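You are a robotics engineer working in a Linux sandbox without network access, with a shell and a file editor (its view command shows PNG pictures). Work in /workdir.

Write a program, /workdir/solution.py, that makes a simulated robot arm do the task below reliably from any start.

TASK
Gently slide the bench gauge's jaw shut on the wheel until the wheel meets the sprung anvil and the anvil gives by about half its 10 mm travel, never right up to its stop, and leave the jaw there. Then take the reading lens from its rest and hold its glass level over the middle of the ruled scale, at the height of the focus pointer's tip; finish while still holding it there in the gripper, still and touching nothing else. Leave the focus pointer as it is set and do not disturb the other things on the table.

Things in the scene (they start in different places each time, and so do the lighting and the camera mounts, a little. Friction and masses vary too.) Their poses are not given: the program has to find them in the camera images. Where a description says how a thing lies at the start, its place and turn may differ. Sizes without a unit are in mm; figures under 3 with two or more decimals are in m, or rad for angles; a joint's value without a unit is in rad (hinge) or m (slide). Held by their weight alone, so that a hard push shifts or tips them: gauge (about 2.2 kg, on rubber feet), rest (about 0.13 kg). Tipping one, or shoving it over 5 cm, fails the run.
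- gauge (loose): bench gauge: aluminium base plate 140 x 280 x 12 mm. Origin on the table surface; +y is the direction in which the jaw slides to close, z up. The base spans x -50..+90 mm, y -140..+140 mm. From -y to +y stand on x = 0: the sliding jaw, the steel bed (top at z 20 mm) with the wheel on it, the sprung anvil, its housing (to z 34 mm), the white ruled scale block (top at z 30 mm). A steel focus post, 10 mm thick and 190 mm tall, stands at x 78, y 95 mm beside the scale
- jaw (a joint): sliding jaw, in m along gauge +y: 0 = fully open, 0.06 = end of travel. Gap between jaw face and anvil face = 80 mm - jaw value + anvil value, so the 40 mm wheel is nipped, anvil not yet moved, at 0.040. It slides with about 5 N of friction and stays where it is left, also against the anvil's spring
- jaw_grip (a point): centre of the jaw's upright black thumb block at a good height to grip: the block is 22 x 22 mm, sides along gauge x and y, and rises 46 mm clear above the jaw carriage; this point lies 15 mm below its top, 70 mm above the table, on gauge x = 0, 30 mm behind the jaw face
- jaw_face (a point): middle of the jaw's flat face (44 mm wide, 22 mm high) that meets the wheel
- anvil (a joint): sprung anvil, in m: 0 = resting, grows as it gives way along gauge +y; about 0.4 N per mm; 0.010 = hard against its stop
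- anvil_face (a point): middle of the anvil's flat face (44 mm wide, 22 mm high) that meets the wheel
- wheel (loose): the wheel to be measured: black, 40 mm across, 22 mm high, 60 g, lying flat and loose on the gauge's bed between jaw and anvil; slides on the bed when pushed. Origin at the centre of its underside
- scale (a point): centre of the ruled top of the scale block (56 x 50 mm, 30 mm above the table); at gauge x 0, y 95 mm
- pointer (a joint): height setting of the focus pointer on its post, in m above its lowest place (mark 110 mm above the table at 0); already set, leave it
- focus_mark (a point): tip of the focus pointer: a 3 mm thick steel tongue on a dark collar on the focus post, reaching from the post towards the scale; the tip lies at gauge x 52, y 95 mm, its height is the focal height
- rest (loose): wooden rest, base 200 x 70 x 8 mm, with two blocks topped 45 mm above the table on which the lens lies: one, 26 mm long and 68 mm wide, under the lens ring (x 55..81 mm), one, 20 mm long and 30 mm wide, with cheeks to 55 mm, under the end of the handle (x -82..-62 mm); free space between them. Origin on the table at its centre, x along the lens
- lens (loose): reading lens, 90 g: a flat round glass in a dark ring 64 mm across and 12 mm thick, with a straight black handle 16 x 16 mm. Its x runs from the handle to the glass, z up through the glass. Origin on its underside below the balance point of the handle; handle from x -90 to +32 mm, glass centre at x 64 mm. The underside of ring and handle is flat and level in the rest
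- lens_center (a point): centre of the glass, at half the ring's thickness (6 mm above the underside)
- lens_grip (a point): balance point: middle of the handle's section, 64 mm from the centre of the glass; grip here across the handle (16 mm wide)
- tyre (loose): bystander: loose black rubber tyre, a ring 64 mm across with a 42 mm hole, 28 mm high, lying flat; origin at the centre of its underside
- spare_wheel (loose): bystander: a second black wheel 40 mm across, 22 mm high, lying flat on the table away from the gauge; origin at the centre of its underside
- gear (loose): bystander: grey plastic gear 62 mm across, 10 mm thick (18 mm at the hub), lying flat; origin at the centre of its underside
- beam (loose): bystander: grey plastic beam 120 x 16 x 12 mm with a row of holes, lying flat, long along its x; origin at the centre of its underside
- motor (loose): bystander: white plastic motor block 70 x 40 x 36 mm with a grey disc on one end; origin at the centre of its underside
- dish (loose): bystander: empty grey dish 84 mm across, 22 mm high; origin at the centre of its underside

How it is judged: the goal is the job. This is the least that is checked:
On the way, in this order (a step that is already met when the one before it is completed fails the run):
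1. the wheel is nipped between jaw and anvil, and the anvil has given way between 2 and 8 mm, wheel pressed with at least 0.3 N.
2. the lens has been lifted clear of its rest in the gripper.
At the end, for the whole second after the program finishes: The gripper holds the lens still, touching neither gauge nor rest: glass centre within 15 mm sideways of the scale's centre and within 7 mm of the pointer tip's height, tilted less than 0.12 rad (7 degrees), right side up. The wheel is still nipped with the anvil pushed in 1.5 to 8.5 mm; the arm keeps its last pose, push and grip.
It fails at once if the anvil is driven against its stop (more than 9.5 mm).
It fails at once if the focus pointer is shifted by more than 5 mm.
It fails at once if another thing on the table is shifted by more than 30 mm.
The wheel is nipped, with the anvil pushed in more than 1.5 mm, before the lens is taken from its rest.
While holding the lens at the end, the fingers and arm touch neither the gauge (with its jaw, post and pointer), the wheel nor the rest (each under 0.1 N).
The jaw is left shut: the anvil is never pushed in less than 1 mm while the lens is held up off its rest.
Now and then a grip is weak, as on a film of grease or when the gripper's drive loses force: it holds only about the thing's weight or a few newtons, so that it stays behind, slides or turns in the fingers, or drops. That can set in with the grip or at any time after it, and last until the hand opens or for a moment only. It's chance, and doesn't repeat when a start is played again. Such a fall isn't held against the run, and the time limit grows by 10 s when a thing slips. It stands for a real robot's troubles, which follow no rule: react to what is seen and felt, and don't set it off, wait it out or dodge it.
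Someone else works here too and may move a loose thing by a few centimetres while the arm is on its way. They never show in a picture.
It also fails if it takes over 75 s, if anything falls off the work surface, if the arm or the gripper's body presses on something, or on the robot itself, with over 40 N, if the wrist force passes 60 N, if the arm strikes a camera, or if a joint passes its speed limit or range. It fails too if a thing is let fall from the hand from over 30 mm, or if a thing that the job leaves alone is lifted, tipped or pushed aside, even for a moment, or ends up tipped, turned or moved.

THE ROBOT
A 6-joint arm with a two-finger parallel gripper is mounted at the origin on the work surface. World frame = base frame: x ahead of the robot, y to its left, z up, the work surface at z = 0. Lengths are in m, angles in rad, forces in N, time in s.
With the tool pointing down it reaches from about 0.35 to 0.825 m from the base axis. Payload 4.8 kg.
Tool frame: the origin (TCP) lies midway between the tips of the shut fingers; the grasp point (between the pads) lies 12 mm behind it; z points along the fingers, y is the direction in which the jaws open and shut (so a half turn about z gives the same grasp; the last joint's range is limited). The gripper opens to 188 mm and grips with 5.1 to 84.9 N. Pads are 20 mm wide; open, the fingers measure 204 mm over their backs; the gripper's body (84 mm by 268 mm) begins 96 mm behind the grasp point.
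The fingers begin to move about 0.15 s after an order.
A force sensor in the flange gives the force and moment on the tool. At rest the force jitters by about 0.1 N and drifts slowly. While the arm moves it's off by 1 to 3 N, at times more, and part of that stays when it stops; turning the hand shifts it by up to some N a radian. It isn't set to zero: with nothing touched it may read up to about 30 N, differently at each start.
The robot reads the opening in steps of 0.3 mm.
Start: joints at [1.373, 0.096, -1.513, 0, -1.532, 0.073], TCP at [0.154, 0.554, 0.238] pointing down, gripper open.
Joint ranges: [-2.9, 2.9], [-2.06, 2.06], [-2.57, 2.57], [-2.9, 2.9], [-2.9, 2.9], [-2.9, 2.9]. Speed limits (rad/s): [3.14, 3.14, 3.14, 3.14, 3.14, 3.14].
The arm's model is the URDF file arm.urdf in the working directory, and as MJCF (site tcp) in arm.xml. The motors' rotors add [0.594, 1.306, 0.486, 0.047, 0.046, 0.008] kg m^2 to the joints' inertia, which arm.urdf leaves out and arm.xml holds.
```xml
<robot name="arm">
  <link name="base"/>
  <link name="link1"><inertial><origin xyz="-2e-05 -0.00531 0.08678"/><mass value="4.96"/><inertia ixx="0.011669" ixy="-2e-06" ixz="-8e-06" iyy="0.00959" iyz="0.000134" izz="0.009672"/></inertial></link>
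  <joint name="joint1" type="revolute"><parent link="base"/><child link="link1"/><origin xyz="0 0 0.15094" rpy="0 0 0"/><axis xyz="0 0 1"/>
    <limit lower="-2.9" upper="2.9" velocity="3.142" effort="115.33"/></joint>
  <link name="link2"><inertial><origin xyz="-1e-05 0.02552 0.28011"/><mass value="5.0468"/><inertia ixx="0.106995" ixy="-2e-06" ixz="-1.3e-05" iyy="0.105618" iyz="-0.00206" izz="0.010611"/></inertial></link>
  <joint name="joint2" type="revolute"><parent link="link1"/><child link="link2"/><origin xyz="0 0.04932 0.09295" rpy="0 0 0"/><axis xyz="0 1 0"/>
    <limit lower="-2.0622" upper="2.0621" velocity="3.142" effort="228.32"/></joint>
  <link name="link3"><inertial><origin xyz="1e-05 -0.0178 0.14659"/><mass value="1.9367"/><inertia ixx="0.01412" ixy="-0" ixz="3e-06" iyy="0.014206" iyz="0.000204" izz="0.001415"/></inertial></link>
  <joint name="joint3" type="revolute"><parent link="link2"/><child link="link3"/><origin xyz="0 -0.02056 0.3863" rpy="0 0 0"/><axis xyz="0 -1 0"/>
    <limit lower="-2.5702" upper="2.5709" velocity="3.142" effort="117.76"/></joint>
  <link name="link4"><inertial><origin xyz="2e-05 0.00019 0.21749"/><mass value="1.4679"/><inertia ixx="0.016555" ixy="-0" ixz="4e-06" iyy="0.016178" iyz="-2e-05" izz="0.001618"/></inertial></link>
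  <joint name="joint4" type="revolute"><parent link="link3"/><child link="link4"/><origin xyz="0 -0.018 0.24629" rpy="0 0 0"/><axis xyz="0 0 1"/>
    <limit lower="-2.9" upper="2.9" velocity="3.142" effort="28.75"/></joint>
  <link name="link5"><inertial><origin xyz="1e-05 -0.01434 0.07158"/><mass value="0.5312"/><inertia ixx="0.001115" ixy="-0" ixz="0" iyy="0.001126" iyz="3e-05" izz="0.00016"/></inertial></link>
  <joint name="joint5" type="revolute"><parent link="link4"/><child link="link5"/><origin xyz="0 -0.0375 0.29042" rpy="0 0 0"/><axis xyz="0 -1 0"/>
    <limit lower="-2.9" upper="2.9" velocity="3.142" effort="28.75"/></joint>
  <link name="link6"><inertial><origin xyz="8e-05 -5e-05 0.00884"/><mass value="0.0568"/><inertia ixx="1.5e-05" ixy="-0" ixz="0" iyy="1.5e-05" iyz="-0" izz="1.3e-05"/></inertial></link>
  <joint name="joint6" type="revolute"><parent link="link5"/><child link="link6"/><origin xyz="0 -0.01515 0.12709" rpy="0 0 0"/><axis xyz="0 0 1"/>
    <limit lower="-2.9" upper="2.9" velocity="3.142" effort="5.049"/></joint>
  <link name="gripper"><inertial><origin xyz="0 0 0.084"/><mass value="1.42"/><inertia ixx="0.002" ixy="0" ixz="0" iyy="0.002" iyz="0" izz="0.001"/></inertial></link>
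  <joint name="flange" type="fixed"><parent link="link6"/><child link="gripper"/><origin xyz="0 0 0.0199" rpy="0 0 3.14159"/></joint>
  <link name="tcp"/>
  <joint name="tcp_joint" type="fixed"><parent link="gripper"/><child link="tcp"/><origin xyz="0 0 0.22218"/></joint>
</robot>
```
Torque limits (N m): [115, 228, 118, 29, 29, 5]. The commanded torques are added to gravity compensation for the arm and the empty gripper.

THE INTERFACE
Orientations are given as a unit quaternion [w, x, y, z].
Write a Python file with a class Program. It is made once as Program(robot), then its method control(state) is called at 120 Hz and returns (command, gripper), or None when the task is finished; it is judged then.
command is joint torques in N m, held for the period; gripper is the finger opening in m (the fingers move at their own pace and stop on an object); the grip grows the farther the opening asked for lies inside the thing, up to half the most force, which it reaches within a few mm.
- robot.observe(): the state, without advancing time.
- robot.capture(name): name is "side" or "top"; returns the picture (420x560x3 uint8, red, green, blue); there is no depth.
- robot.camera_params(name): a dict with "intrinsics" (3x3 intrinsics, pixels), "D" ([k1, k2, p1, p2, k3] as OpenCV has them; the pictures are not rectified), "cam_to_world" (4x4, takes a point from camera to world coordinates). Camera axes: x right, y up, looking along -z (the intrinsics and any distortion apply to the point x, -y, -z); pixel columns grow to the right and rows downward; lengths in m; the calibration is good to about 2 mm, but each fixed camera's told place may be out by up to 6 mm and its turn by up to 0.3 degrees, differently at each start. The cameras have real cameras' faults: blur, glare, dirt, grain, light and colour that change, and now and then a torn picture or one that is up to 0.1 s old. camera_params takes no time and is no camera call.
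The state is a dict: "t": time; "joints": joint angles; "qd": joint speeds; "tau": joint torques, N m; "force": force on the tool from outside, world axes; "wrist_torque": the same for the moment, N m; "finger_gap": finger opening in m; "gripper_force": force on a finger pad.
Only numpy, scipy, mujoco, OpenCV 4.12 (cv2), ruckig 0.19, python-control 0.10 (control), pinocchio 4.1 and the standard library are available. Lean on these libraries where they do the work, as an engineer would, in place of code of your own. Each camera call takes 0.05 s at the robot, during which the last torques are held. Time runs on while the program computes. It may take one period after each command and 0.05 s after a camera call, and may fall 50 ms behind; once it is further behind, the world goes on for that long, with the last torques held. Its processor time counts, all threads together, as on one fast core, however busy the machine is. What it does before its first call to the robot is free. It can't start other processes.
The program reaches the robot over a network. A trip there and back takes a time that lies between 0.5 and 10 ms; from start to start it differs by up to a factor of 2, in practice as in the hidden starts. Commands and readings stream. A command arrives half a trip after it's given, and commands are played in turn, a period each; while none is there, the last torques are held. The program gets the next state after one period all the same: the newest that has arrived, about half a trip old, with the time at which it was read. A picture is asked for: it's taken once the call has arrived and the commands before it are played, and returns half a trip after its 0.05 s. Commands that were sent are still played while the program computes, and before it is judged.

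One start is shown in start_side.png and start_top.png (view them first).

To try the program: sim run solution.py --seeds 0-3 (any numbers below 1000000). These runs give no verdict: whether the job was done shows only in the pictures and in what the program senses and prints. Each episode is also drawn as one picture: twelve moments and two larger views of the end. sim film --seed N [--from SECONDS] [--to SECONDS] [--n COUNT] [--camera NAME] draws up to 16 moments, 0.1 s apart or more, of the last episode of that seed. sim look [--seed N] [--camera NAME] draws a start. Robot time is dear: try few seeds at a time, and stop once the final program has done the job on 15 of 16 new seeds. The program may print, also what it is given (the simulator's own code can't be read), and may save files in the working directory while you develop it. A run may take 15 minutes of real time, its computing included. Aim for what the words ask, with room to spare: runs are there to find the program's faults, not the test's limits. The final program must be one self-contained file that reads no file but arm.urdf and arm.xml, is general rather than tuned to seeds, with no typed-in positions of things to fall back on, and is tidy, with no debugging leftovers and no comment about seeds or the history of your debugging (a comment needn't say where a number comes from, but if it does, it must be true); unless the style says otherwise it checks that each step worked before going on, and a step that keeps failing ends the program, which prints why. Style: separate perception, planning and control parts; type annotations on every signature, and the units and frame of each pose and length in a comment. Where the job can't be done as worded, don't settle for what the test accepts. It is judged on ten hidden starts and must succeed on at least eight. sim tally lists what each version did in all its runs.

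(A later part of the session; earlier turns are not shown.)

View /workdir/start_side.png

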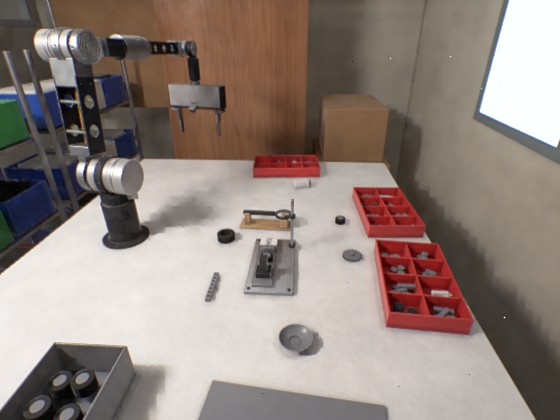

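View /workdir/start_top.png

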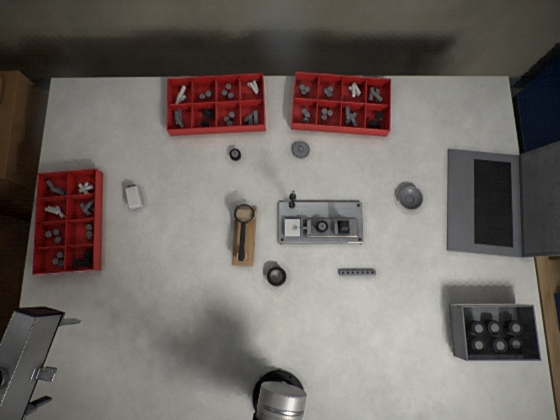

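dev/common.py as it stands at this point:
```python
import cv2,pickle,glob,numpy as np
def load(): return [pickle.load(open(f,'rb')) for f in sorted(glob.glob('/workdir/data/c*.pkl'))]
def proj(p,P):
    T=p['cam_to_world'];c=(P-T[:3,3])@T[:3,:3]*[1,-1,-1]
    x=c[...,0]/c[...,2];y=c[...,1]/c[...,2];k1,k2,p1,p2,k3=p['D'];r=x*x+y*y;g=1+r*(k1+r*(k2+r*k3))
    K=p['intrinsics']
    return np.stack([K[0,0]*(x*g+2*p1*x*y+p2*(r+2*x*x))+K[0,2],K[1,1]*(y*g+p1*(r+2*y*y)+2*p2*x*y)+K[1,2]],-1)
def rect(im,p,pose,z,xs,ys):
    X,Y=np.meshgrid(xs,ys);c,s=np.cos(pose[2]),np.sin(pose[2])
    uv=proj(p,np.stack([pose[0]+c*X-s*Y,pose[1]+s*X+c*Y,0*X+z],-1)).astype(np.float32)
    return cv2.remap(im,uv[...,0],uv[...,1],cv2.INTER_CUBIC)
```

```bash
cd /workdir; cat > solution.py <<'E'
"""Nip the wheel in the bench gauge, then hold the reading lens at focus over the scale.

Lengths are in m, angles in rad, forces in N and times in s. A pose is a 4x4 matrix that
takes points from the named thing's frame to the world (base) frame, unless its comment
names another frame. The file has four parts: perception, planning, control and the task.
"""
from __future__ import annotations

import itertools
from collections.abc import Callable, Generator, Iterable, Sequence
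from dataclasses import dataclass, replace
from typing import Any

import cv2
import mujoco
import numpy as np
import ruckig
from scipy.interpolate import CubicSpline
from scipy.spatial.transform import Rotation, Slerp

Array = np.ndarray
Command = tuple[Array, float]  # joint torques in N m, finger opening in m
Step = Generator[Command, None, Any]  # yields one command per control period

# Gauge: lengths in m, in the gauge frame.
SCALE_XY = (0.0, 0.095)
POST_XY = (0.078, 0.095)
POST_TOP = 0.190
POINTER_TIP_X = 0.052
ANVIL_FACE_Y = 0.036  # anvil at rest; measured from pictures
THUMB_OPEN_Y = ANVIL_FACE_Y - 0.080 - 0.030  # middle of the thumb block, jaw fully open
THUMB_WIDTH = 0.022
THUMB_TOP = 0.085
JAW_GRIP_Z = 0.070
JAW_NIP = 0.040  # jaw value at which the wheel meets the anvil
JAW_GOAL = JAW_NIP + 0.005  # the anvil has given half its travel

# Lens: lengths in m, in the lens frame.
LENS_CENTRE = np.array([0.064, 0.0, 0.006])
LENS_GRIP = np.array([0.0, 0.0, 0.008])
HANDLE_WIDTH = 0.016
REST_TOP = 0.045  # world height of the lens's underside on its rest

# Gripper: lengths in m, in the tool frame; a box is (lowest corner, highest corner).
GRASP_POINT = np.array([0.0, 0.0, -0.012])
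BODY_BOX = np.array([[-0.042, -0.134, -0.230], [0.042, 0.134, -0.108]])
FINGERS_BOX = np.array([[-0.012, -0.055, -0.108], [0.012, 0.055, 0.0]])
LENS_BOX = np.array([[-0.090, -0.032, 0.0], [0.096, 0.032, 0.016]])  # lens frame


class Failure(Exception):
    """A step cannot be completed; the message says why."""


def make_pose(position: Sequence[float], yaw: float = 0.0, pitch: float = 0.0,
              roll: float = 0.0) -> Array:
    """Pose from a position (m) and turns (rad) about z, the new y, then the new x."""
    pose = np.eye(4)
    pose[:3, :3] = Rotation.from_euler("ZYX", [yaw, pitch, roll]).as_matrix()
    pose[:3, 3] = position
    return pose


def transform(pose: Array, points: Array | Sequence[float]) -> Array:
    """Points (m) of the pose's own frame, expressed in its parent frame."""
    return np.asarray(points) @ pose[:3, :3].T + pose[:3, 3]


def shifted(pose: Array, offset: Array | Sequence[float]) -> Array:
    """The pose moved by an offset (m, world axes)."""
    moved = pose.copy()
    moved[:3, 3] += offset
    return moved


# ======================================================================================
# Perception: simple solid models are drawn into each camera and fitted to its picture.
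# ======================================================================================

SUPERSAMPLE = 3
OPTICAL_BLUR = 0.7  # pixels
SHADING_BLUR = 3.0  # pixels; anything smoother than this counts as lighting
SEARCH_AREA = ((0.22, 0.92), (-0.60, 0.60))  # world x and y ranges (m) searched for things
SEARCH_CELL = 0.004  # m

# Rough log brightness of each material's (sides, top) against the table.
SHADES = {
    "plate": (-0.3, -0.1), "screw": (-0.8, -1.0), "scale": (0.0, 0.3),
    "housing": (-0.5, -0.2), "bed": (-0.4, -0.3), "face": (-0.4, -0.1),
    "wheel": (-0.9, -0.9), "hub": (-0.2, -0.2), "carriage": (-0.8, -0.9),
    "thumb": (-0.8, -0.7), "foot": (-0.8, -1.0), "post": (-0.3, -0.2),
    "tongue": (-0.6, -0.6), "collar": (-1.0, -1.1), "ring": (-1.0, -1.0),
    "handle": (-1.0, -1.0),
}
SIDE_LABEL = {material: 2 * i + 1 for i, material in enumerate(SHADES)}
NOMINAL_SHADES = np.r_[0.0, np.ravel(list(SHADES.values()))].astype(np.float32)

# A convex prism: material, and corners (m), those of the bottom first, then the top's.
Prism = tuple[str, Array]
Shape = list[Prism]  # in drawing order: a later prism covers an earlier one
Model = Callable[[Array], Shape]  # parameters -> shape in the world frame
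UNIT_CIRCLE = np.array([[np.cos(a), np.sin(a)] for a in np.arange(12) * np.pi / 6])


def prism(material: str, outline: Array, z0: float, z1: float) -> Prism:
    """Upright prism over an xy outline (m), between two heights (m)."""
    corners = np.empty((2, len(outline), 3))
    corners[:, :, :2] = outline
    corners[0, :, 2], corners[1, :, 2] = z0, z1
    return material, corners.reshape(-1, 3)


def block(material: str, x0: float, x1: float, y0: float, y1: float,
          z0: float, z1: float) -> Prism:
    """Box between the given limits (m)."""
    return prism(material, np.array([[x0, y0], [x1, y0], [x1, y1], [x0, y1]]), z0, z1)


def disc(material: str, centre: Sequence[float], radius: float, z0: float, z1: float) -> Prism:
    """Upright cylinder with the given xy centre, radius and heights (m)."""
    return prism(material, UNIT_CIRCLE * radius + centre, z0, z1)


def placed(shape: Shape, pose: Array) -> Shape:
    """The shape, given in its own frame, in the world frame."""
    return [(material, transform(pose, corners)) for material, corners in shape]


# Gauge parameters: world x, y (m) and yaw (rad); jaw value (m); wheel x, y (m, gauge
# frame); height of the pointer's tip above the table (m).
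X, Y, YAW, JAW, WHEEL_X, WHEEL_Y, FOCUS = range(7)
GAUGE_STEPS = np.array([0.002, 0.002, 0.016, 0.002, 0.002, 0.002, 0.003])
# Lens parameters: world x, y (m) and yaw (rad) as above; height (m), pitch and roll (rad).
Z, PITCH, ROLL = 3, 4, 5
LENS_STEPS = np.array([0.002, 0.002, 0.025, 0.003, 0.035, 0.1])


def gauge_pose(gauge: Array) -> Array:
    """World pose of the gauge with the given parameters."""
    return make_pose((gauge[X], gauge[Y], 0.0), gauge[YAW])


def lens_pose(lens: Array) -> Array:
    """World pose of the lens with the given parameters."""
    return make_pose((lens[X], lens[Y], lens[Z]), lens[YAW], lens[PITCH], lens[ROLL])


def gauge_body(gauge: Array) -> Shape:
    """The gauge and its wheel without the post, in the gauge frame."""
    face = ANVIL_FACE_Y - 0.080 + gauge[JAW]
    anvil = ANVIL_FACE_Y + max(0.0, gauge[JAW] - JAW_NIP)
    wheel = gauge[[WHEEL_X, WHEEL_Y]]
    screws = ((-0.038, 0.128), (-0.038, -0.128), (0.078, -0.128))
    return [
        block("plate", -0.050, 0.090, -0.140, 0.140, 0.0, 0.012),
        *(disc("screw", centre, 0.0037, 0.012, 0.013) for centre in screws),
        block("scale", -0.028, 0.028, 0.070, 0.120, 0.012, 0.030),
        block("housing", -0.027, 0.027, 0.062, 0.070, 0.012, 0.034),
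        block("bed", -0.030, 0.030, -0.120, 0.054, 0.012, 0.020),
        disc("foot", POST_XY, 0.010, 0.012, 0.020),
        block("face", -0.022, 0.022, anvil, anvil + 0.010, 0.020, 0.042),
        disc("wheel", wheel, 0.020, 0.020, 0.042),
        disc("hub", wheel, 0.0125, 0.042, 0.042),
        block("face", -0.022, 0.022, face - 0.012, face, 0.020, 0.042),
        block("carriage", -0.021, 0.021, face - 0.048, face - 0.012, 0.020, 0.039),
        block("thumb", -0.011, 0.011, face - 0.041, face - 0.019, 0.039, THUMB_TOP),
    ]


def gauge_model(gauge: Array) -> Shape:
    """The whole gauge in the world frame."""
    focus = gauge[FOCUS]
    post = [
        disc("post", POST_XY, 0.005, 0.020, focus - 0.006),
        block("tongue", POINTER_TIP_X, 0.070, 0.092, 0.098, focus - 0.0015, focus + 0.0015),
        disc("collar", POST_XY, 0.0095, focus - 0.006, focus + 0.006),
        disc("post", POST_XY, 0.005, focus + 0.006, POST_TOP),
    ]
    return placed(gauge_body(gauge) + post, gauge_pose(gauge))


LENS_SHAPE = [  # lens frame
    *(prism("ring", np.array([0.032 * a, 0.032 * b, 0.026 * b, 0.026 * a]) + LENS_CENTRE[:2],
            0.0, 0.012) for a, b in zip(UNIT_CIRCLE, np.roll(UNIT_CIRCLE, 1, axis=0))),
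    block("handle", -0.090, 0.032, -0.008, 0.008, 0.0, 0.016),
]


def lens_model(lens: Array) -> Shape:
    """The lens in the world frame."""
    return placed(LENS_SHAPE, lens_pose(lens))


def paint(shape: Shape, pixels: Array, size: Sequence[int]) -> Array:
    """Supersampled picture of face labels, from the pixel position of every corner."""
    labels = np.zeros((size[1] * SUPERSAMPLE, size[0] * SUPERSAMPLE), np.uint8)
    fixed = np.round(((pixels + 0.5) * SUPERSAMPLE - 0.5) * 16).astype(np.int32)
    start = 0
    for material, corners in shape:
        own = fixed[start:start + len(corners)]
        start += len(corners)
        cv2.fillConvexPoly(labels, cv2.convexHull(own), SIDE_LABEL[material], cv2.LINE_8, 4)
        cv2.fillConvexPoly(labels, own[len(own) // 2:], SIDE_LABEL[material] + 1, cv2.LINE_8, 4)
    return labels


def detail(image: Array) -> Array:
    """The image without its smooth shading."""
    return image - cv2.GaussianBlur(image, (15, 15), SHADING_BLUR)


def as_seen(image: Array) -> Array:
    """A supersampled drawing as the camera would show it, without smooth shading."""
    size = (image.shape[1] // SUPERSAMPLE, image.shape[0] // SUPERSAMPLE)
    small = cv2.resize(image, size, interpolation=cv2.INTER_AREA)
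    return detail(cv2.GaussianBlur(small, (5, 5), OPTICAL_BLUR))


def surroundings(labels: Array) -> Array:
    """Mask of the camera pixels on or beside a supersampled drawing."""
    covered = (labels[1::SUPERSAMPLE, 1::SUPERSAMPLE] > 0).astype(np.uint8)
    return cv2.dilate(covered, np.ones((5, 5), np.uint8)) > 0


@dataclass(frozen=True)
class Camera:
    """A calibrated camera; its pose has OpenCV's axes (x right, y down, z ahead)."""

    intrinsics: Array
    distortion: Array
    pose: Array

    def project(self, points: Array) -> Array:
        """Pixel positions (column, row) of world points (m)."""
        local = (points - self.pose[:3, 3]) @ self.pose[:3, :3]
        return cv2.projectPoints(local.reshape(-1, 1, 3), np.zeros(3), np.zeros(3),
                                 self.intrinsics, self.distortion)[0].reshape(-1, 2)

    def outline(self, shape: Shape) -> Array:
        """Pixel positions of all corners of a shape in the world frame."""
        return self.project(np.vstack([corners for _, corners in shape]))

    def moved(self, offset: Array) -> Camera:
        """The camera moved by an xy offset (m, world axes)."""
        return replace(self, pose=shifted(self.pose, (*offset, 0.0)))


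@dataclass(frozen=True)
class View:
    """A camera's picture (detail of the log brightness) and where the hand doesn't hide it."""

    camera: Camera
    image: Array
    visible: Array

    def window(self, shape: Shape, margin: int) -> Window:
        """The part of the picture around a shape, with a margin in pixels."""
        pixels = self.camera.outline(shape)
        corner = np.floor(pixels.min(axis=0)).astype(int) - margin
        size = np.ceil(pixels.max(axis=0)).astype(int) + margin - corner
        crop = np.array([[1.0, 0.0, -corner[0]], [0.0, 1.0, -corner[1]]])
        image, visible = (cv2.warpAffine(layer, crop, size.tolist(), flags=cv2.INTER_NEAREST)
                          for layer in (self.image, self.visible))
        return Window(self.camera, corner, size, image * visible, visible > 0)


@dataclass(frozen=True)
class Window:
    """A rectangle of a view; corner and size are in pixels (column, row)."""

    camera: Camera
    corner: Array
    size: Array
    image: Array
    visible: Array

    def labels(self, shape: Shape) -> Array:
        """Supersampled face labels of a shape in the world frame."""
        return paint(shape, self.camera.outline(shape) - self.corner, self.size)


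def likeness(view: View, shape: Shape) -> float:
    """Correlation (-1..1) between the picture and the shape drawn in its nominal shades."""
    window = view.window(shape, 4)
    labels = window.labels(shape)
    mask = surroundings(labels) & window.visible
    drawn, seen = as_seen(NOMINAL_SHADES[labels])[mask], window.image[mask]
    return float(drawn @ seen / (np.linalg.norm(drawn) * np.linalg.norm(seen) + 1e-6))


def best_of(views: Sequence[View], model: Model, candidates: Iterable[Array]) -> Array:
    """The parameters, among the candidates, that look most like the pictures."""
    return max(candidates, key=lambda p: sum(likeness(view, model(p)) for view in views))


def varied(parameters: Array, index: int, values: Iterable[float]) -> list[Array]:
    """Copies of the parameters with one of them set to each value in turn."""
    return [np.r_[parameters[:index], value, parameters[index + 1:]] for value in values]


def normal_equations(view: View, shape: Shape, nudged: Sequence[Shape]) -> tuple[Array, Array]:
    """Robust Gauss-Newton terms, in units of the nudges; each face's shade is left free."""
    window = view.window(shape, 7)
    labels = window.labels(shape)
    mask = surroundings(labels) & window.visible
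    if mask.sum() < 50:
        return np.zeros((len(nudged), len(nudged))), np.zeros(len(nudged))
    present = np.flatnonzero(np.bincount(labels.ravel())[1:]) + 1
    faces = np.array([as_seen((labels == k).astype(np.float32))[mask] for k in present]).T
    seen = window.image[mask]
    weights = np.ones(len(seen), np.float32)
    for _ in range(3):
        weighted = faces.T * weights
        solver = np.linalg.inv(weighted @ faces + 0.05 * np.eye(len(present))) @ weighted
        fitted = solver @ seen
        residual = seen - faces @ fitted
        weights = 1 / (1 + (residual / (4 * np.median(np.abs(residual)) + 1e-3)) ** 2)
    shades = np.zeros_like(NOMINAL_SHADES)
    shades[present] = fitted
    jacobian = np.array([(as_seen(shades[window.labels(ahead)] - shades[window.labels(behind)])
                          )[mask] / 2 for ahead, behind in nudged]).T
    jacobian = jacobian - faces @ (solver @ jacobian)
    weighted = jacobian.T * weights / (np.mean(weights * residual ** 2) + 1e-6)
    return weighted @ jacobian, weighted @ residual


def refine(views: Sequence[View], model: Model, start: Array, steps: Array,
           free: Sequence[int]) -> Array:
    """Fit the free parameters to the pictures; a step moves the drawing by under a pixel."""
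    parameters = start.astype(float)
    nudges = np.diag(steps)[list(free)]
    for _ in range(10):
        shape = model(parameters)
        nudged = [(model(parameters + nudge), model(parameters - nudge)) for nudge in nudges]
        terms = [normal_equations(view, shape, nudged) for view in views]
        change = np.linalg.solve(sum(h for h, _ in terms) + np.eye(len(free)),
                                 sum(g for _, g in terms))
        parameters += np.clip(1.2 * change, -2.0, 2.0) @ nudges
        if np.abs(change).max() < 0.1:
            break
    return parameters


def track(view: View, model: Model, start: Array, steps: Array, reach: int) -> Array:
    """Refit a thing's world x and y in one view, searching `reach` pixels around it."""
    shape = model(start)
    tight, wide = view.window(shape, 4), view.window(shape, 4 + reach)
    labels = tight.labels(shape)
    mask = surroundings(labels).astype(np.float32)
    match = cv2.matchTemplate(wide.image, as_seen(NOMINAL_SHADES[labels]),
                              cv2.TM_CCORR_NORMED, mask=mask)
    match[~np.isfinite(match)] = -1.0
    pixel_shift = np.array(cv2.minMaxLoc(match)[3]) - reach
    middle = np.vstack([corners for _, corners in shape]).mean(axis=0)
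    pixels = view.camera.project(middle + 0.01 * np.eye(3, 3, -1))
    found = start.copy()
    found[:2] += 0.01 * np.linalg.solve((pixels[1:] - pixels[0]).T, pixel_shift)
    return refine([view], model, found, steps, (X, Y))


def search(view: View, shape: Shape, height: float) -> list[Array]:
    """Likeliest world (x, y, yaw) of a flat shape whose features lie at a height (m)."""
    xs, ys = (np.arange(low, high, SEARCH_CELL) for low, high in SEARCH_AREA)
    grid_x, grid_y = np.meshgrid(xs, ys)
    ground = np.stack([grid_x, grid_y, np.full_like(grid_x, height)], axis=-1)
    pixels = view.camera.project(ground).reshape(*grid_x.shape, 2).astype(np.float32)
    plan = cv2.remap(cv2.GaussianBlur(view.image, (5, 5), 0.8), pixels, None, cv2.INTER_LINEAR)
    corners = np.vstack([corners for _, corners in shape])
    matches = []
    for yaw in np.radians(np.arange(-180, 180, 5)):
        cells = transform(make_pose((0, 0, 0), yaw), corners)[:, :2] / SEARCH_CELL
        origin = 3 - np.floor(cells.min(axis=0))
        labels = paint(shape, cells + origin, (cells.max(axis=0) + origin + 4).astype(int))
        match = cv2.matchTemplate(plan, as_seen(NOMINAL_SHADES[labels]), cv2.TM_CCOEFF_NORMED)
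        _, score, _, cell = cv2.minMaxLoc(match)
        matches.append((score, np.r_[(xs[0], ys[0]) + (cell + origin) * SEARCH_CELL, yaw]))
    distinct: list[Array] = []
    for _, place in sorted(matches, key=lambda match: -match[0]):
        if all(np.abs((place - other) / (0.03, 0.03, 0.3)).max() > 1 for other in distinct):
            distinct.append(place)
    return distinct[:3]


@dataclass(frozen=True)
class Sighting:
    """A thing's parameters, with the side camera lined up on it and its likeness there."""

    parameters: Array
    side: Camera
    side_likeness: float


class Vision:
    """Finds the gauge and the lens, and keeps the corrections to the cameras' places."""

    MIN_LIKENESS = 0.35
    TOP_SHARE = np.array([0.5, 0.2])  # the top camera's share of a disagreement in x and y

    def __init__(self, robot: Any) -> None:
        self.robot = robot
        self.cameras = {}
        for name in ("top", "side"):
            told = robot.camera_params(name)
            self.cameras[name] = Camera(np.array(told["intrinsics"]), np.array(told["D"]),
                                        told["cam_to_world"] @ np.diag([1.0, -1.0, -1.0, 1.0]))

    def view(self, name: str, tool: Array, frames: int = 3) -> View:
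        """Median of a few pictures, with the gripper at the given world pose masked out."""
        images = []
        for _ in range(frames):
            rgb = self.robot.capture(name).astype(np.float32)
            # Mostly red, in which the wooden rest and the trays are light.
            images.append(detail(np.log(rgb @ np.float32([0.6, 0.3, 0.1]) + 30)))
        camera = self.cameras[name]
        visible = np.ones(images[0].shape, np.uint8)
        for box in (BODY_BOX, FINGERS_BOX * (1.0, 0.6, 1.0)):
            corners = transform(tool, list(itertools.product(*box.T)))
            hull = cv2.convexHull(np.round(camera.project(corners)).astype(np.int32))
            cv2.fillConvexPoly(visible, hull, 0)
        visible = cv2.erode(visible, np.ones((3, 3), np.uint8))
        return View(camera, np.sort(images, axis=0)[frames // 2], visible)

    def move_cameras(self, offset: Array) -> None:
        """Correct both cameras' places by an xy offset (m, world axes)."""
        self.cameras = {name: camera.moved(offset) for name, camera in self.cameras.items()}

    def find_gauge(self, top: View, side: View, jaw: float) -> Sighting | None:
        """Locate the gauge, its jaw expected near `jaw` (m), and make the cameras agree on it."""
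        wheel_y = max(0.003, ANVIL_FACE_Y - 0.060 + jaw)
        guess = np.array([0.0, 0.0, 0.0, jaw, 0.0, wheel_y, 0.135])
        starts = (np.r_[place, guess[JAW:]] for place in search(top, gauge_body(guess), 0.03))
        gauge = best_of([top], gauge_model, (
            refine([top], gauge_model, start, GAUGE_STEPS, (X, Y, YAW)) for start in starts))
        gauge = best_of([top], gauge_model, varied(gauge, JAW, np.arange(0.0, 0.055, 0.005)))
        gauge = best_of([top], gauge_model, varied(gauge, WHEEL_Y, np.arange(-0.015, 0.03, 0.005)))
        gauge = refine([top], gauge_model, gauge, GAUGE_STEPS, range(FOCUS))
        if likeness(top, gauge_model(gauge)) < self.MIN_LIKENESS:
            return None

        disagreement = (track(side, gauge_model, gauge, GAUGE_STEPS, 6) - gauge)[:2]
        top = replace(top, camera=top.camera.moved(self.TOP_SHARE * disagreement))
        side = replace(side, camera=side.camera.moved((self.TOP_SHARE - 1) * disagreement))
        gauge[:2] += self.TOP_SHARE * disagreement
        gauge = best_of([top, side], gauge_model,
                        varied(gauge, FOCUS, np.arange(0.107, POST_TOP - 0.008, 0.003)))
        gauge = refine([top, side], gauge_model, gauge, GAUGE_STEPS, (FOCUS,))
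        self.cameras = {"top": top.camera, "side": side.camera}
        return Sighting(gauge, side.camera, likeness(side, gauge_model(gauge)))

    def find_lens(self, top: View, side: View) -> Sighting | None:
        """Locate the lens: on its rest, on the table, or leaning on something."""
        top, side = (replace(top, camera=self.cameras["top"]),
                     replace(side, camera=self.cameras["side"]))
        starts = (np.r_[place, REST_TOP, 0.0, 0.0] for place in search(top, LENS_SHAPE, 0.055))
        lens = best_of([top], lens_model, (
            refine([top], lens_model, start, LENS_STEPS, (X, Y, YAW)) for start in starts))

        def at_height(found: Array, height: float, pitch: float) -> Array:
            """The lens moved along the top camera's ray to a world height (m)."""
            eye = top.camera.pose[:3, 3]
            xy = eye[:2] + (found[:2] - eye[:2]) * (eye[2] - height) / (eye[2] - found[Z])
            return np.r_[xy, found[YAW], height, pitch, 0.0]

        lens = best_of([side], lens_model, (
            at_height(lens, height, pitch) for height in np.arange(0.0, 0.08, 0.0075)
            for pitch in np.arange(-0.6, 0.61, 0.1) if height + 0.01 > 0.09 * abs(pitch)))
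        lens = refine([top, side], lens_model, lens, LENS_STEPS, range(ROLL))
        for support in (REST_TOP, 0.0):
            if abs(lens[Z] - support) < 0.009 and abs(lens[PITCH]) < 0.07:
                lens = refine([top], lens_model, at_height(lens, support, 0.0), LENS_STEPS,
                              (X, Y, YAW))
        if likeness(top, lens_model(lens)) < self.MIN_LIKENESS:
            return None
        disagreement = (track(side, lens_model, lens, LENS_STEPS, 2) - lens)[:2]
        side = replace(side, camera=side.camera.moved(-disagreement))
        return Sighting(lens, side.camera, likeness(side, lens_model(lens)))

    @staticmethod
    def unmoved(side: View, seen: Sighting, model: Model, steps: Array) -> bool:
        """Whether the side view still shows a thing where it was sighted."""
        side = replace(side, camera=seen.side)
        now = refine([side], model, track(side, model, seen.parameters, steps, 4), steps,
                     (X, Y, YAW))
        change = np.abs(now - seen.parameters)[:3]
        print("   unmoved?", np.round(change*1000,1), round(likeness(side, model(now)),2), round(seen.side_likeness,2))  #DBG
        return bool(np.all(change < (0.004, 0.007, 0.07))
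                    and likeness(side, model(now)) > 0.5 * seen.side_likeness)

    @staticmethod
    def slip(side: View, expected: Array) -> tuple[Array, float]:
        """How the held lens lies against its expected world pose, and the likeness of that.

        The slip is (along the handle in m, upwards in m, pitch in rad), in the lens frame.
        """
        def model(slip: Array) -> Shape:
            return placed(LENS_SHAPE, expected @ slip_pose(slip))

        slip = best_of([side], model, map(np.array, itertools.product(
            (-0.007, 0.0, 0.007), (0.0, -0.006, -0.012), np.arange(-0.6, 0.61, 0.1))))
        slip = refine([side], model, slip, np.array([0.002, 0.002, 0.03]), range(3))
        return slip, likeness(side, model(slip))


def slip_pose(slip: Array) -> Array:
    """Pose of a slipped lens in its former frame; it pitches about the grip point."""
    return (make_pose(LENS_GRIP + (slip[0], 0.0, slip[1]), pitch=slip[2])
            @ make_pose(-LENS_GRIP))


# ======================================================================================
# Planning: kinematics, grasps, and paths that keep clear of the focus post.
# ======================================================================================

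TRANSIT_Z = 0.24  # world height (m) of the TCP on long moves: above the post
HOVER_Z = 0.12  # world height (m) of the TCP for the last look before a grasp
STANDOFF = 0.06  # m short of the scale, along gauge x, for the last look before going in
CLEARANCE = 0.025  # m wanted between the hand and the post


class Kinematics:
    """The arm's kinematics and rigid-body dynamics, without gravity."""

    def __init__(self) -> None:
        self.model = mujoco.MjModel.from_xml_path("arm.xml")
        self.model.opt.gravity[:] = 0.0
        self.data = mujoco.MjData(self.model)

    def tool(self, joints: Array) -> Array:
        """World pose of the tool."""
        self.data.qpos[:] = joints
        mujoco.mj_kinematics(self.model, self.data)
        pose = np.eye(4)
        pose[:3, :3], pose[:3, 3] = self.data.site_xmat[0].reshape(3, 3), self.data.site_xpos[0]
        return pose

    def dynamics(self, joints: Array, speeds: Array) -> tuple[Array, Array]:
        """Mass matrix (kg m^2) and velocity-dependent torques (N m)."""
        self.data.qpos[:], self.data.qvel[:] = joints, speeds
        mujoco.mj_forward(self.model, self.data)
        mass = np.zeros((6, 6))
        mujoco.mj_fullM(self.model, self.data, mass)
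        return mass, self.data.qfrc_bias.copy()

    def solve(self, goal: Array, start: Array) -> Array:
        """Joint angles near `start` that put the tool at a world pose."""
        joints, jacobian = start.copy(), np.zeros((6, 6))
        limits = self.model.jnt_range + (0.05, -0.05)
        for _ in range(60):
            pose = self.tool(joints)
            turn = cv2.Rodrigues(goal[:3, :3] @ pose[:3, :3].T)[0].ravel()
            error = np.r_[goal[:3, 3] - pose[:3, 3], turn]
            if np.abs(error).max() < 1e-5:
                return joints
            mujoco.mj_comPos(self.model, self.data)
            mujoco.mj_jacSite(self.model, self.data, jacobian[:3], jacobian[3:], 0)
            step = np.linalg.solve(jacobian.T @ jacobian + 1e-5 * np.eye(6), jacobian.T @ error)
            joints = np.clip(joints + step * min(1.0, 0.3 / np.abs(step).max()), *limits.T)
        raise Failure(f"the arm cannot reach {np.round(goal[:3, 3], 3)}")

    def solve_afresh(self, goal: Array, like: Array) -> Array:
        """Joint angles for a world tool pose, starting from `like` swung round to face it."""
        return self.solve(goal, np.r_[np.arctan2(goal[1, 3], goal[0, 3]), like[1:5], 0.0])


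def grasp_pose(thing: Array, point: Sequence[float], lean: float) -> Array:
    """World tool pose that grips a point (m, thing's frame), closing along the thing's y.

    A positive lean (rad) tips the gripper's body towards the thing's -x. Of the two
    equivalent grasps, this is the one with the last joint nearer the middle of its range.
    """
    pose = thing @ make_pose(point, pitch=-lean) @ make_pose((0, 0, 0), roll=np.pi)
    if pose[:2, 0] @ pose[:2, 3] < 0:
        pose = pose @ make_pose((0, 0, 0), yaw=np.pi)
    return pose @ make_pose(-GRASP_POINT)


def at_height(tool: Array, height: float) -> Array:
    """The world tool pose moved straight up or down to a height (m)."""
    return shifted(tool, (0.0, 0.0, height - tool[2, 3]))


def line(start: Array, end: Array, count: int = 12) -> list[Array]:
    """Evenly spaced poses on the straight way between two poses."""
    shares = np.linspace(0.0, 1.0, count)
    poses = np.tile(np.eye(4), (count, 1, 1))
    turns = Slerp([0, 1], Rotation.from_matrix([start[:3, :3], end[:3, :3]]))
    poses[:, :3, :3] = turns(shares).as_matrix()
    poses[:, :3, 3] = start[:3, 3] + shares[:, None] * (end - start)[:3, 3]
    return list(poses)


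def clearance(gauge: Array, route: Sequence[Array], held: Array | None = None) -> float:
    """Least distance (m) from the gauge's tall parts to the hand along world tool poses.

    `held` is the pose of the lens in the tool frame, if the hand carries it.
    """
    points = transform(gauge_pose(gauge), [
        *((*POST_XY, z) for z in np.arange(0.02, POST_TOP + 0.001, 0.01)),
        (POINTER_TIP_X + 0.005, POST_XY[1], gauge[FOCUS]),
        (0.0, THUMB_OPEN_Y + gauge[JAW], THUMB_TOP - 0.015)])
    boxes = [(np.eye(4), BODY_BOX), (np.eye(4), FINGERS_BOX)]
    if held is not None:
        boxes.append((held, LENS_BOX))
    least = np.inf
    for start, end in zip(route, route[1:]):
        for tool, (offset, box) in itertools.product(line(start, end, 20), boxes):
            local = transform(np.linalg.inv(tool @ offset), points)
            least = min(least, np.linalg.norm(local - np.clip(local, *box), axis=1).min())
    return float(least) - 0.005  # less the post's radius


def plan_jaw_grasp(gauge: Array) -> Array:
    """World tool pose on the thumb block, one finger behind it and one in front.

    The body leans away from the post. The grasp is aimed a little ahead of the block, so
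    that the closing fingers never press the jaw against its open stop.
    """
    point = (0.0, THUMB_OPEN_Y + gauge[JAW] + (0.005 if gauge[JAW] < 0.03 else -0.005), JAW_GRIP_Z)
    return grasp_pose(gauge_pose(gauge), point, lean=0.2)


def plan_lens_grasp(lens: Array, gauge: Array) -> Array:
    """World tool pose at the lens's balance point, leaning no more than the post demands."""
    options = []
    for lean in (0.0, 0.15, -0.15, 0.3, -0.3, 0.45, -0.45, 0.6):
        tool = grasp_pose(lens_pose(lens), LENS_GRIP, lean)
        tool = at_height(tool, max(tool[2, 3], 0.003 + 0.01 * abs(lean)))
        options.append((clearance(gauge, [at_height(tool, TRANSIT_Z), tool]), tool))
    room, tool = max(options, key=lambda option: min(option[0], CLEARANCE))
    if room < 0.005:
        raise Failure("the lens lies too close to the gauge to be gripped")
    return tool


def plan_focus(gauge: Array, held: Array, short: float = 0.0) -> Array:
    """World tool pose that holds the glass level at focus, `short` (m) before the scale.

    `held` is the pose of the lens in the tool frame.
    """
    centre = np.array([SCALE_XY[0] - short, SCALE_XY[1], gauge[FOCUS]])  # gauge frame
    return gauge_pose(gauge) @ make_pose(centre - LENS_CENTRE) @ np.linalg.inv(held)


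def plan_carry(gauge: Array, held: Array, start: Array, end: Array) -> list[Array]:
    """World tool poses that take the lens round the post, or failing that over it."""
    back = -gauge_pose(gauge)[:3, 0]
    routes = [[start, end],
              *([start, shifted(start, back * way), end] for way in (0.05, 0.1, 0.15)),
              *([start, shifted(end, back * way), end] for way in (0.05,)),
              [start, at_height(start, TRANSIT_Z), at_height(end, TRANSIT_Z), end]]
    return max(routes, key=lambda route: min(clearance(gauge, route, held), CLEARANCE))[1:]


# ======================================================================================
# Control: joint torques that follow the planned paths.
# ======================================================================================

PERIOD = 1 / 120
BANDWIDTH = 24.0  # rad/s
DRY_FRICTION = np.array([4.2, 11.0, 6.0, 0.85, 0.8, 0.13])  # N m, measured on the arm
VISCOUS_FRICTION = np.array([1.7, 1.5, 1.0, 0.35, 0.4, 0.45])  # N m s/rad
EXTRA_STIFFNESS = np.array([0.0, 0.0, 0.0, 25.0, 25.0, 12.0])  # N m/rad
TORQUE_LIMITS = np.array([80.0, 120.0, 70.0, 20.0, 20.0, 4.0])  # N m


class Arm:
    """Moves the arm and the fingers. Every motion is a generator of commands."""

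    def __init__(self, kinematics: Kinematics, state: dict[str, Any]) -> None:
        self.kinematics = kinematics
        self.state = state
        self.target = np.array(state["joints"])
        self.opening = state["finger_gap"]  # m, as ordered
        self.force = np.array(state["force"])  # N, world axes, smoothed
        self.integral = np.zeros(6)  # N m

    def update(self, state: dict[str, Any]) -> None:
        """Take in the newest readings."""
        self.state = state
        self.force += 0.2 * (state["force"] - self.force)

    @property
    def tool(self) -> Array:
        """Measured world pose of the tool."""
        return self.kinematics.tool(self.state["joints"])

    @property
    def gap(self) -> float:
        """Measured finger opening (m)."""
        return self.state["finger_gap"]

    def servo(self, speeds: Array, accelerations: Array) -> Command:
        """Computed-torque PID about the target, with most of the friction fed forward."""
        mass, bias = self.kinematics.dynamics(self.state["joints"], speeds)
        error = self.target - self.state["joints"]
        spring = BANDWIDTH ** 2 * mass @ error + EXTRA_STIFFNESS * error
        damper = 1.5 * BANDWIDTH * mass @ (speeds - self.state["qd"])
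        friction = 0.8 * DRY_FRICTION * np.tanh((speeds + 8.0 * error) / 0.015)
        limit = 0.5 * DRY_FRICTION + (4.0, 2.0, 2.0, 2.5, 1.0, 0.1)
        self.integral = np.clip(self.integral + 4.0 * PERIOD * spring, -limit, limit)
        torques = (mass @ accelerations + bias + VISCOUS_FRICTION * speeds
                   + spring + damper + friction + self.integral)
        return np.clip(torques, -TORQUE_LIMITS, TORQUE_LIMITS), self.opening

    def rest(self, duration: float) -> Step:
        """Let the joints' friction hold the arm, as it must while pictures are worked on."""
        self.integral[:] = 0.0
        for _ in range(round(duration / PERIOD)):
            yield np.zeros(6), self.opening
        self.target = np.array(self.state["joints"])

    def settle(self, tolerance: float = 0.0012) -> Step:
        """Hold the target until the TCP has stayed within a tolerance (m) of it."""
        goal, calm = self.kinematics.tool(self.target)[:3, 3], 0
        for _ in range(round(0.8 / PERIOD)):
            near = np.linalg.norm(self.tool[:3, 3] - goal) < tolerance
            calm = calm + 1 if near and np.abs(self.state["qd"]).max() < 0.03 else 0
            if calm >= 6:
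                return
            yield self.servo(np.zeros(6), np.zeros(6))

    def follow(self, path: Array, rate: float, ramp: float,
               stop: Callable[[], bool] | None) -> Step:
        """Run through evenly spaced joint positions; returns True if `stop` cut it short.

        `rate` is the share of the path covered per second, `ramp` the time (s) to reach it.
        """
        spline = CubicSpline(np.linspace(0.0, 1.0, len(path)), path)
        limits, timing = ruckig.InputParameter(1), ruckig.Trajectory(1)
        limits.current_position, limits.target_position = [0.0], [1.0]
        limits.max_velocity, limits.max_acceleration = [rate], [rate / ramp]
        limits.max_jerk = [rate / ramp / 0.12]
        ruckig.Ruckig(1).calculate(limits, timing)
        for time in np.arange(PERIOD, timing.duration + PERIOD, PERIOD):
            if stop is not None and stop():
                self.target = np.array(self.state["joints"])
                self.integral[:] = 0.0
                return True
            (share,), (speed,), (acceleration,) = timing.at_time(min(time, timing.duration))
            self.target, slope = spline(share), spline(share, 1)
            yield self.servo(slope * speed, slope * acceleration + spline(share, 2) * speed ** 2)
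        return False

    def swing(self, joints: Array, speed: float = 1.4) -> Step:
        """Move in joint space, the fastest joint at `speed` (rad/s)."""
        way = max(np.abs(joints - self.target).max(), 0.05)
        yield from self.follow(np.array([self.target, joints]), speed / way, 0.4, None)

    def glide(self, goal: Array, speed: float, stop: Callable[[], bool] | None = None) -> Step:
        """Move the TCP straight to a world pose at `speed` (m/s); True if stopped short."""
        path = [self.target]
        start = self.kinematics.tool(self.target)
        for pose in line(start, goal, 8)[1:]:
            path.append(self.kinematics.solve(pose, path[-1]))
        rate = min(speed / max(np.linalg.norm((goal - start)[:3, 3]), 0.002),
                   1.0 / max(np.abs(path[-1] - path[0]).max(), 0.01))
        return (yield from self.follow(np.array(path), rate, 0.1 + speed, stop))

    def contact(self, limit: float) -> Callable[[], bool]:
        """A test for the wrist force having changed from now by more than `limit` (N)."""
        before = self.force.copy()
        return lambda: bool(np.linalg.norm(self.force - before) > limit)

    def move_fingers(self, opening: float) -> Step:
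        """Order a finger opening (m) and wait until the fingers have come to a stop."""
        self.opening = opening
        yield from self.rest(0.25)
        for _ in range(20):
            before = self.gap
            yield from self.rest(0.08)
            if abs(self.gap - before) < 0.0004:
                return


# ======================================================================================
# The task.
# ======================================================================================

ATTEMPTS = 4
OPEN_GAP = 0.062  # m between the fingers when they come down round a thing
STOP_FORCE = 10.5  # N: more than the jaw's friction, less than the gauge's feet hold


class Program:
    """Runs the task, one control period per call."""

    def __init__(self, robot: Any) -> None:
        self.kinematics = Kinematics()
        self.arm = Arm(self.kinematics, robot.observe())
        self.vision = Vision(robot)
        self.lookout = self.arm.target.copy()  # joint angles that leave both views clear
        self.gauge: Sighting | None = None
        self.steps = self.run()

    def control(self, state: dict[str, Any]) -> Command | None:
        """The command for this period, or None once the task has ended."""
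        self.arm.update(state)
        try:
            return next(self.steps, None)
        except Failure as failure:
            self.report(f"giving up: {failure}")
            return None

    def report(self, message: str) -> None:
        """Print a message with the time."""
        print(f"{self.arm.state['t']:5.1f} s  {message}")

    def run(self) -> Step:
        """The whole job."""
        yield from self.survey()
        yield from self.repeat(self.shut_jaw, "the jaw could not be shut on the wheel")
        yield from self.repeat(self.present_lens, "the lens could not be held at focus")

    def repeat(self, attempt: Callable[[], Step], complaint: str) -> Step:
        """Try a step, which returns what went wrong or None, looking afresh after a miss."""
        for _ in range(ATTEMPTS):
            trouble = yield from attempt()
            if trouble is None:
                return
            self.report(trouble)
            yield from self.survey()
        raise Failure(complaint)

    def withdraw(self) -> Step:
        """Rise above everything and swing out of the cameras' way."""
        if np.abs(self.arm.target - self.lookout).max() > 0.05:
            yield from self.arm.glide(at_height(self.arm.tool, TRANSIT_Z), 0.25)
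            yield from self.arm.swing(self.lookout)
            yield from self.arm.settle(0.005)

    def survey(self) -> Step:
        """Withdraw, take both views and locate the gauge in them."""
        yield from self.withdraw()
        jaw = 0.009 if self.gauge is None else self.gauge.parameters[JAW]
        for _ in range(ATTEMPTS):
            yield from self.arm.rest(0.03)
            self.views = [self.vision.view(name, self.arm.tool, 5) for name in ("top", "side")]
            self.gauge = self.vision.find_gauge(*self.views, jaw)
            yield from self.arm.rest(0.03)
            if self.gauge is not None:
                self.report(f"gauge {np.round(self.gauge.parameters*1000,1)} {self.gauge.side_likeness:.2f}")  #DBG
                return
        raise Failure("the gauge is not to be seen")

    def glance(self) -> Step:
        """Pause and return the side view."""
        yield from self.arm.rest(0.1)
        return self.vision.view("side", self.arm.tool)

    def grip(self, grasp: Array, seen: Sighting, model: Model, steps: Array,
             width: float) -> Step:
        """Close the fingers on a part `width` (m) wide at a world tool pose, if it is there."""
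        arm = self.arm
        arm.opening = OPEN_GAP
        yield from arm.swing(self.kinematics.solve_afresh(at_height(grasp, TRANSIT_Z),
                                                          self.lookout))
        yield from arm.glide(at_height(grasp, HOVER_Z), 0.25)
        yield from arm.settle(0.003)
        if not self.vision.unmoved((yield from self.glance()), seen, model, steps):
            return "it has been moved"
        yield from arm.rest(0.05)
        if (yield from arm.glide(grasp, 0.08, arm.contact(10.0))):
            return "the hand met something on the way down"
        yield from arm.settle()
        yield from arm.move_fingers(width + 0.008)
        yield from arm.move_fingers(0.0)
        self.report(f"gripped {arm.gap*1000:.1f} {arm.state['gripper_force']:.1f} {np.round((arm.tool-grasp)[:3,3]*1000,1)}")  #DBG
        if abs(arm.gap - width) > 0.003:
            yield from arm.move_fingers(OPEN_GAP)
            return "the fingers missed it"
        return None

    def shut_jaw(self) -> Step:
        """Grip the thumb block, slide the jaw shut, and check the result in the pictures."""
        grasp = plan_jaw_grasp(self.gauge.parameters)
        trouble = yield from self.grip(grasp, self.gauge, gauge_model, GAUGE_STEPS, THUMB_WIDTH)
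        if trouble is None:
            trouble = yield from self.slide_jaw(grasp)
            yield from self.arm.move_fingers(OPEN_GAP)
        if trouble is not None:
            return f"thumb block: {trouble}"
        self.gauge.parameters[JAW] = JAW_GOAL
        yield from self.survey()
        give = self.gauge.parameters[JAW] - JAW_NIP
        if abs(self.gauge.parameters[JAW] - JAW_GOAL) > 0.0025:
            return f"the anvil seems to have given {give * 1000:.1f} mm"
        self.report(f"jaw shut; the pictures show the anvil in by {give * 1000:.1f} mm")
        return None

    def slide_jaw(self, grasp: Array) -> Step:
        """Feel for the jaw's open stop, then slide it a measured way from there."""
        arm, gauge = self.arm, gauge_pose(self.gauge.parameters)
        axis, gap, unloaded = gauge[:3, 1], arm.gap, arm.force.copy()

        def thumb_y() -> float:
            """Where the fingers hold the block along gauge y (m)."""
            return float((transform(arm.tool, GRASP_POINT) - gauge[:3, 3]) @ axis)

        def toward(y: float) -> Array:
            """World tool pose with the block at gauge y (m)."""
            return shifted(grasp, axis * (y - (transform(grasp, GRASP_POINT) - gauge[:3, 3]) @ axis))

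        def loose() -> bool:
            return abs(arm.gap - gap) > 0.0015

        def blocked() -> bool:
            return abs((arm.force - unloaded) @ axis) > STOP_FORCE or loose()

        found = yield from arm.glide(toward(THUMB_OPEN_Y - 0.025), 0.015, blocked)
        open_y = thumb_y()
        yield from arm.rest(0.1)
        self.report(f"stop {found} {(open_y-THUMB_OPEN_Y)*1000:.1f}")  #DBG
        if loose():
            return "the grip gave way"
        if not found or abs(open_y - THUMB_OPEN_Y) > 0.018:
            return "the jaw's open stop was not where expected"

        def done() -> bool:
            return thumb_y() >= open_y + JAW_GOAL or blocked()

        yield from arm.rest(0.1)
        yield from arm.glide(toward(open_y + JAW_NIP - 0.004), 0.03, lambda: loose() or (thumb_y() > open_y + 0.005 and done()))
        yield from arm.glide(toward(open_y + JAW_GOAL + 0.005), 0.007, done)
        yield from arm.rest(0.1)
        self.report(f"pushed {(thumb_y()-open_y)*1000:.1f}")  #DBG
        if loose():
            return "the grip gave way"
        self.vision.move_cameras(axis[:2] * (open_y - THUMB_OPEN_Y))
        return None

    def present_lens(self) -> Step:
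        """Pick the lens up and hold it at focus."""
        arm = self.arm
        lens = self.vision.find_lens(*self.views)
        yield from arm.rest(0.03)
        if lens is None:
            return "the lens is not to be seen"
        self.report(f"lens {np.round(lens.parameters*1000,1)} {lens.side_likeness:.2f}")  #DBG
        gauge = self.gauge.parameters
        grasp = plan_lens_grasp(lens.parameters, gauge)
        trouble = yield from self.grip(grasp, lens, lens_model, LENS_STEPS, HANDLE_WIDTH)
        if trouble is not None:
            return f"lens: {trouble}"
        held = np.linalg.inv(arm.tool) @ lens_pose(lens.parameters)
        held[1, 3] = 0.0
        def look(camera, tag):  #DBG
            side = yield from self.glance()
            s, l = self.vision.slip(replace(side, camera=camera), arm.tool @ held)
            self.report(f"{tag} slip {np.round(s*1000,1)} {l:.2f} gap {arm.gap*1000:.1f} {arm.state['gripper_force']:.1f}")
            yield from arm.rest(0.03)
            return side
        yield from look(lens.side, "grip")
        yield from arm.glide(shifted(arm.tool, (0, 0, 0.025)), 0.08)
        yield from arm.settle(0.003)
        yield from look(lens.side, "lift")
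        end = plan_focus(gauge, held, STANDOFF)
        start = at_height(arm.tool, end[2, 3])
        route = plan_carry(gauge, held, start, end)
        self.report(f"route {len(route)} lean {np.arccos(-grasp[2,2]):.2f}")  #DBG
        for pose in [start, *route]:
            yield from arm.glide(pose, 0.22)
        yield from arm.settle(0.003)
        side = yield from look(self.gauge.side, "standoff")
        self.vision.unmoved(side, self.gauge, gauge_model, GAUGE_STEPS)
        yield from arm.rest(0.03)
        yield from arm.glide(plan_focus(gauge, held), 0.08)
        yield from arm.settle()
        side = yield from look(self.gauge.side, "final")
        self.vision.unmoved(side, self.gauge, gauge_model, GAUGE_STEPS)
        yield from arm.rest(0.03)
        self.report(f"err {np.round((arm.tool-plan_focus(gauge, held))[:3,3]*1000,1)}")
        return None
E
cat > dev/offline.py <<'E'
import os;os.environ['OPENBLAS_NUM_THREADS']='1'
import sys,time;sys.path.insert(0,'/workdir');os.chdir('/workdir')
from common import *
cv2.setNumThreads(1)
import solution as S
np.set_printoptions(suppress=True,linewidth=170,precision=1)
class R:
    def __init__(s,d): s.d=d;s.k=0
    def camera_params(s,n): return s.d[n+'_p']
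    def capture(s,n): s.k+=1;return s.d[n][s.k%5]
if __name__=='__main__':
  K=S.Kinematics()
  for i,d in enumerate(load()):
    v=S.Vision(R(d));tool=K.tool(d['st']['joints']);t0=time.time()
    V=[v.view(n,tool,5) for n in('top','side')];t1=time.time();g=v.find_gauge(*V,.009);t2=time.time();l=v.find_lens(*V);t3=time.time()
    top=S.replace(V[0],camera=v.cameras['top']);side=S.replace(V[1],camera=v.cameras['side'])
    f=[S.refine([w],S.gauge_model,g.parameters,S.GAUGE_STEPS,(6,))[6]*1e3 for w in(top,side)]
    print(i,g.parameters*1e3,np.array(f),'%.2f %.2f'%(S.likeness(top,S.gauge_model(g.parameters)),g.side_likeness),l.parameters*1e3,'%.2f %.2f'%(S.likeness(top,S.lens_model(l.parameters)),l.side_likeness),(l.side.pose-g.side.pose)[:2,3]*1e3,'%.2f %.2f %.2f'%(t1-t0,t2-t1,t3-t2))
  print(tool.round(2))
E
cd dev; python offline.py
```

```text
0 [ 474.2  146.9 -295.2   15.2   -5.7    9.6  150.4] [150.5 150.7] 0.67 0.46 [ 577.8 -101.5   97.8   34.2  -11.4    0. ] 0.78 0.51 [  2.1 -16.8] 0.06 0.43 0.20
1 [ 601.3 -123.4  270.3   -1.5   -0.5    3.3  142.9] [151.2 140.3] 0.76 0.58 [ 639.5  148.9 -560.    45.     0.     0. ] 0.76 0.50 [-3.5 -3.8] 0.04 0.37 0.18
2 [ 488.5  107.8 -240.3    9.9   -5.     3.3  138.3] [136.2 140.3] 0.74 0.65 [ 605.5 -274.6 -896.6   45.     0.     0. ] 0.81 0.62 [-2.4  5.9] 0.04 0.50 0.22
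3 [ 542.7 -287.5   51.4   -0.8    0.1    4.6  128. ] [127.7 128.1] 0.56 0.73 [ 499.3  265.6 -301.    45.     0.     0. ] 0.71 0.60 [-1.5  2.1] 0.04 0.37 0.21
4 [ 510.1  -92.  -130.1   16.    -3.9    4.1  142.8] [142.5 142. ] 0.78 0.68 [ 579.   142.2 -403.8   45.     0.     0. ] 0.75 0.58 [ -1.8 -12.6] 0.04 0.45 0.24
5 [ 565.2  251.5 -256.     8.3   -0.7    3.1  152.8] [152.3 157.9] 0.76 0.56 [ 515.8 -228.2 -499.6   45.     0.     0. ] 0.76 0.60 [-4.3 11.6] 0.04 0.39 0.22
6 [557.9  67.3 -70.2   0.4   4.   -2.5 113.9] [112.  114.9] 0.70 0.68 [ 547.7 -199.6 -261.5   45.     0.     0. ] 0.77 0.69 [1.2 4.5] 0.05 0.41 0.19
7 [547.9 216.7 167.9   7.6  -1.9   0.4 124.6] [126.1 123.5] 0.70 0.61 [ 493.9 -176.5 -158.9   45.     0.     0. ] 0.79 0.56 [ 1.7 -5.2] 0.05 0.37 0.18
8 [ 522.2 -153.5 -158.8    5.6   -2.6    1.8  125.6] [126.9 125.4] 0.62 0.71 [547.  170.4 -30.2  45.    0.    0. ] 0.78 0.54 [  0.9 -10.5] 0.04 0.55 0.19
Traceback (most recent call last):
  File "/workdir/dev/offline.py", line 18, in <module>
    print(i,g.parameters*1e3,np.array(f),'%.2f %.2f'%(S.likeness(top,S.gauge_model(g.parameters)),g.side_likeness),l.parameters*1e3,'%.2f %.2f'%(S.likeness(top,S.lens_model(l.parameters)),l.side_likeness),(l.side.pose-g.side.pose)[:2,3]*1e3,'%.2f %.2f %.2f'%(t1-t0,t2-t1,t3-t2))
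                                                                                                                   ^^^^^^^^^^^^
AttributeError: 'NoneType' object has no attribute 'parameters'
```

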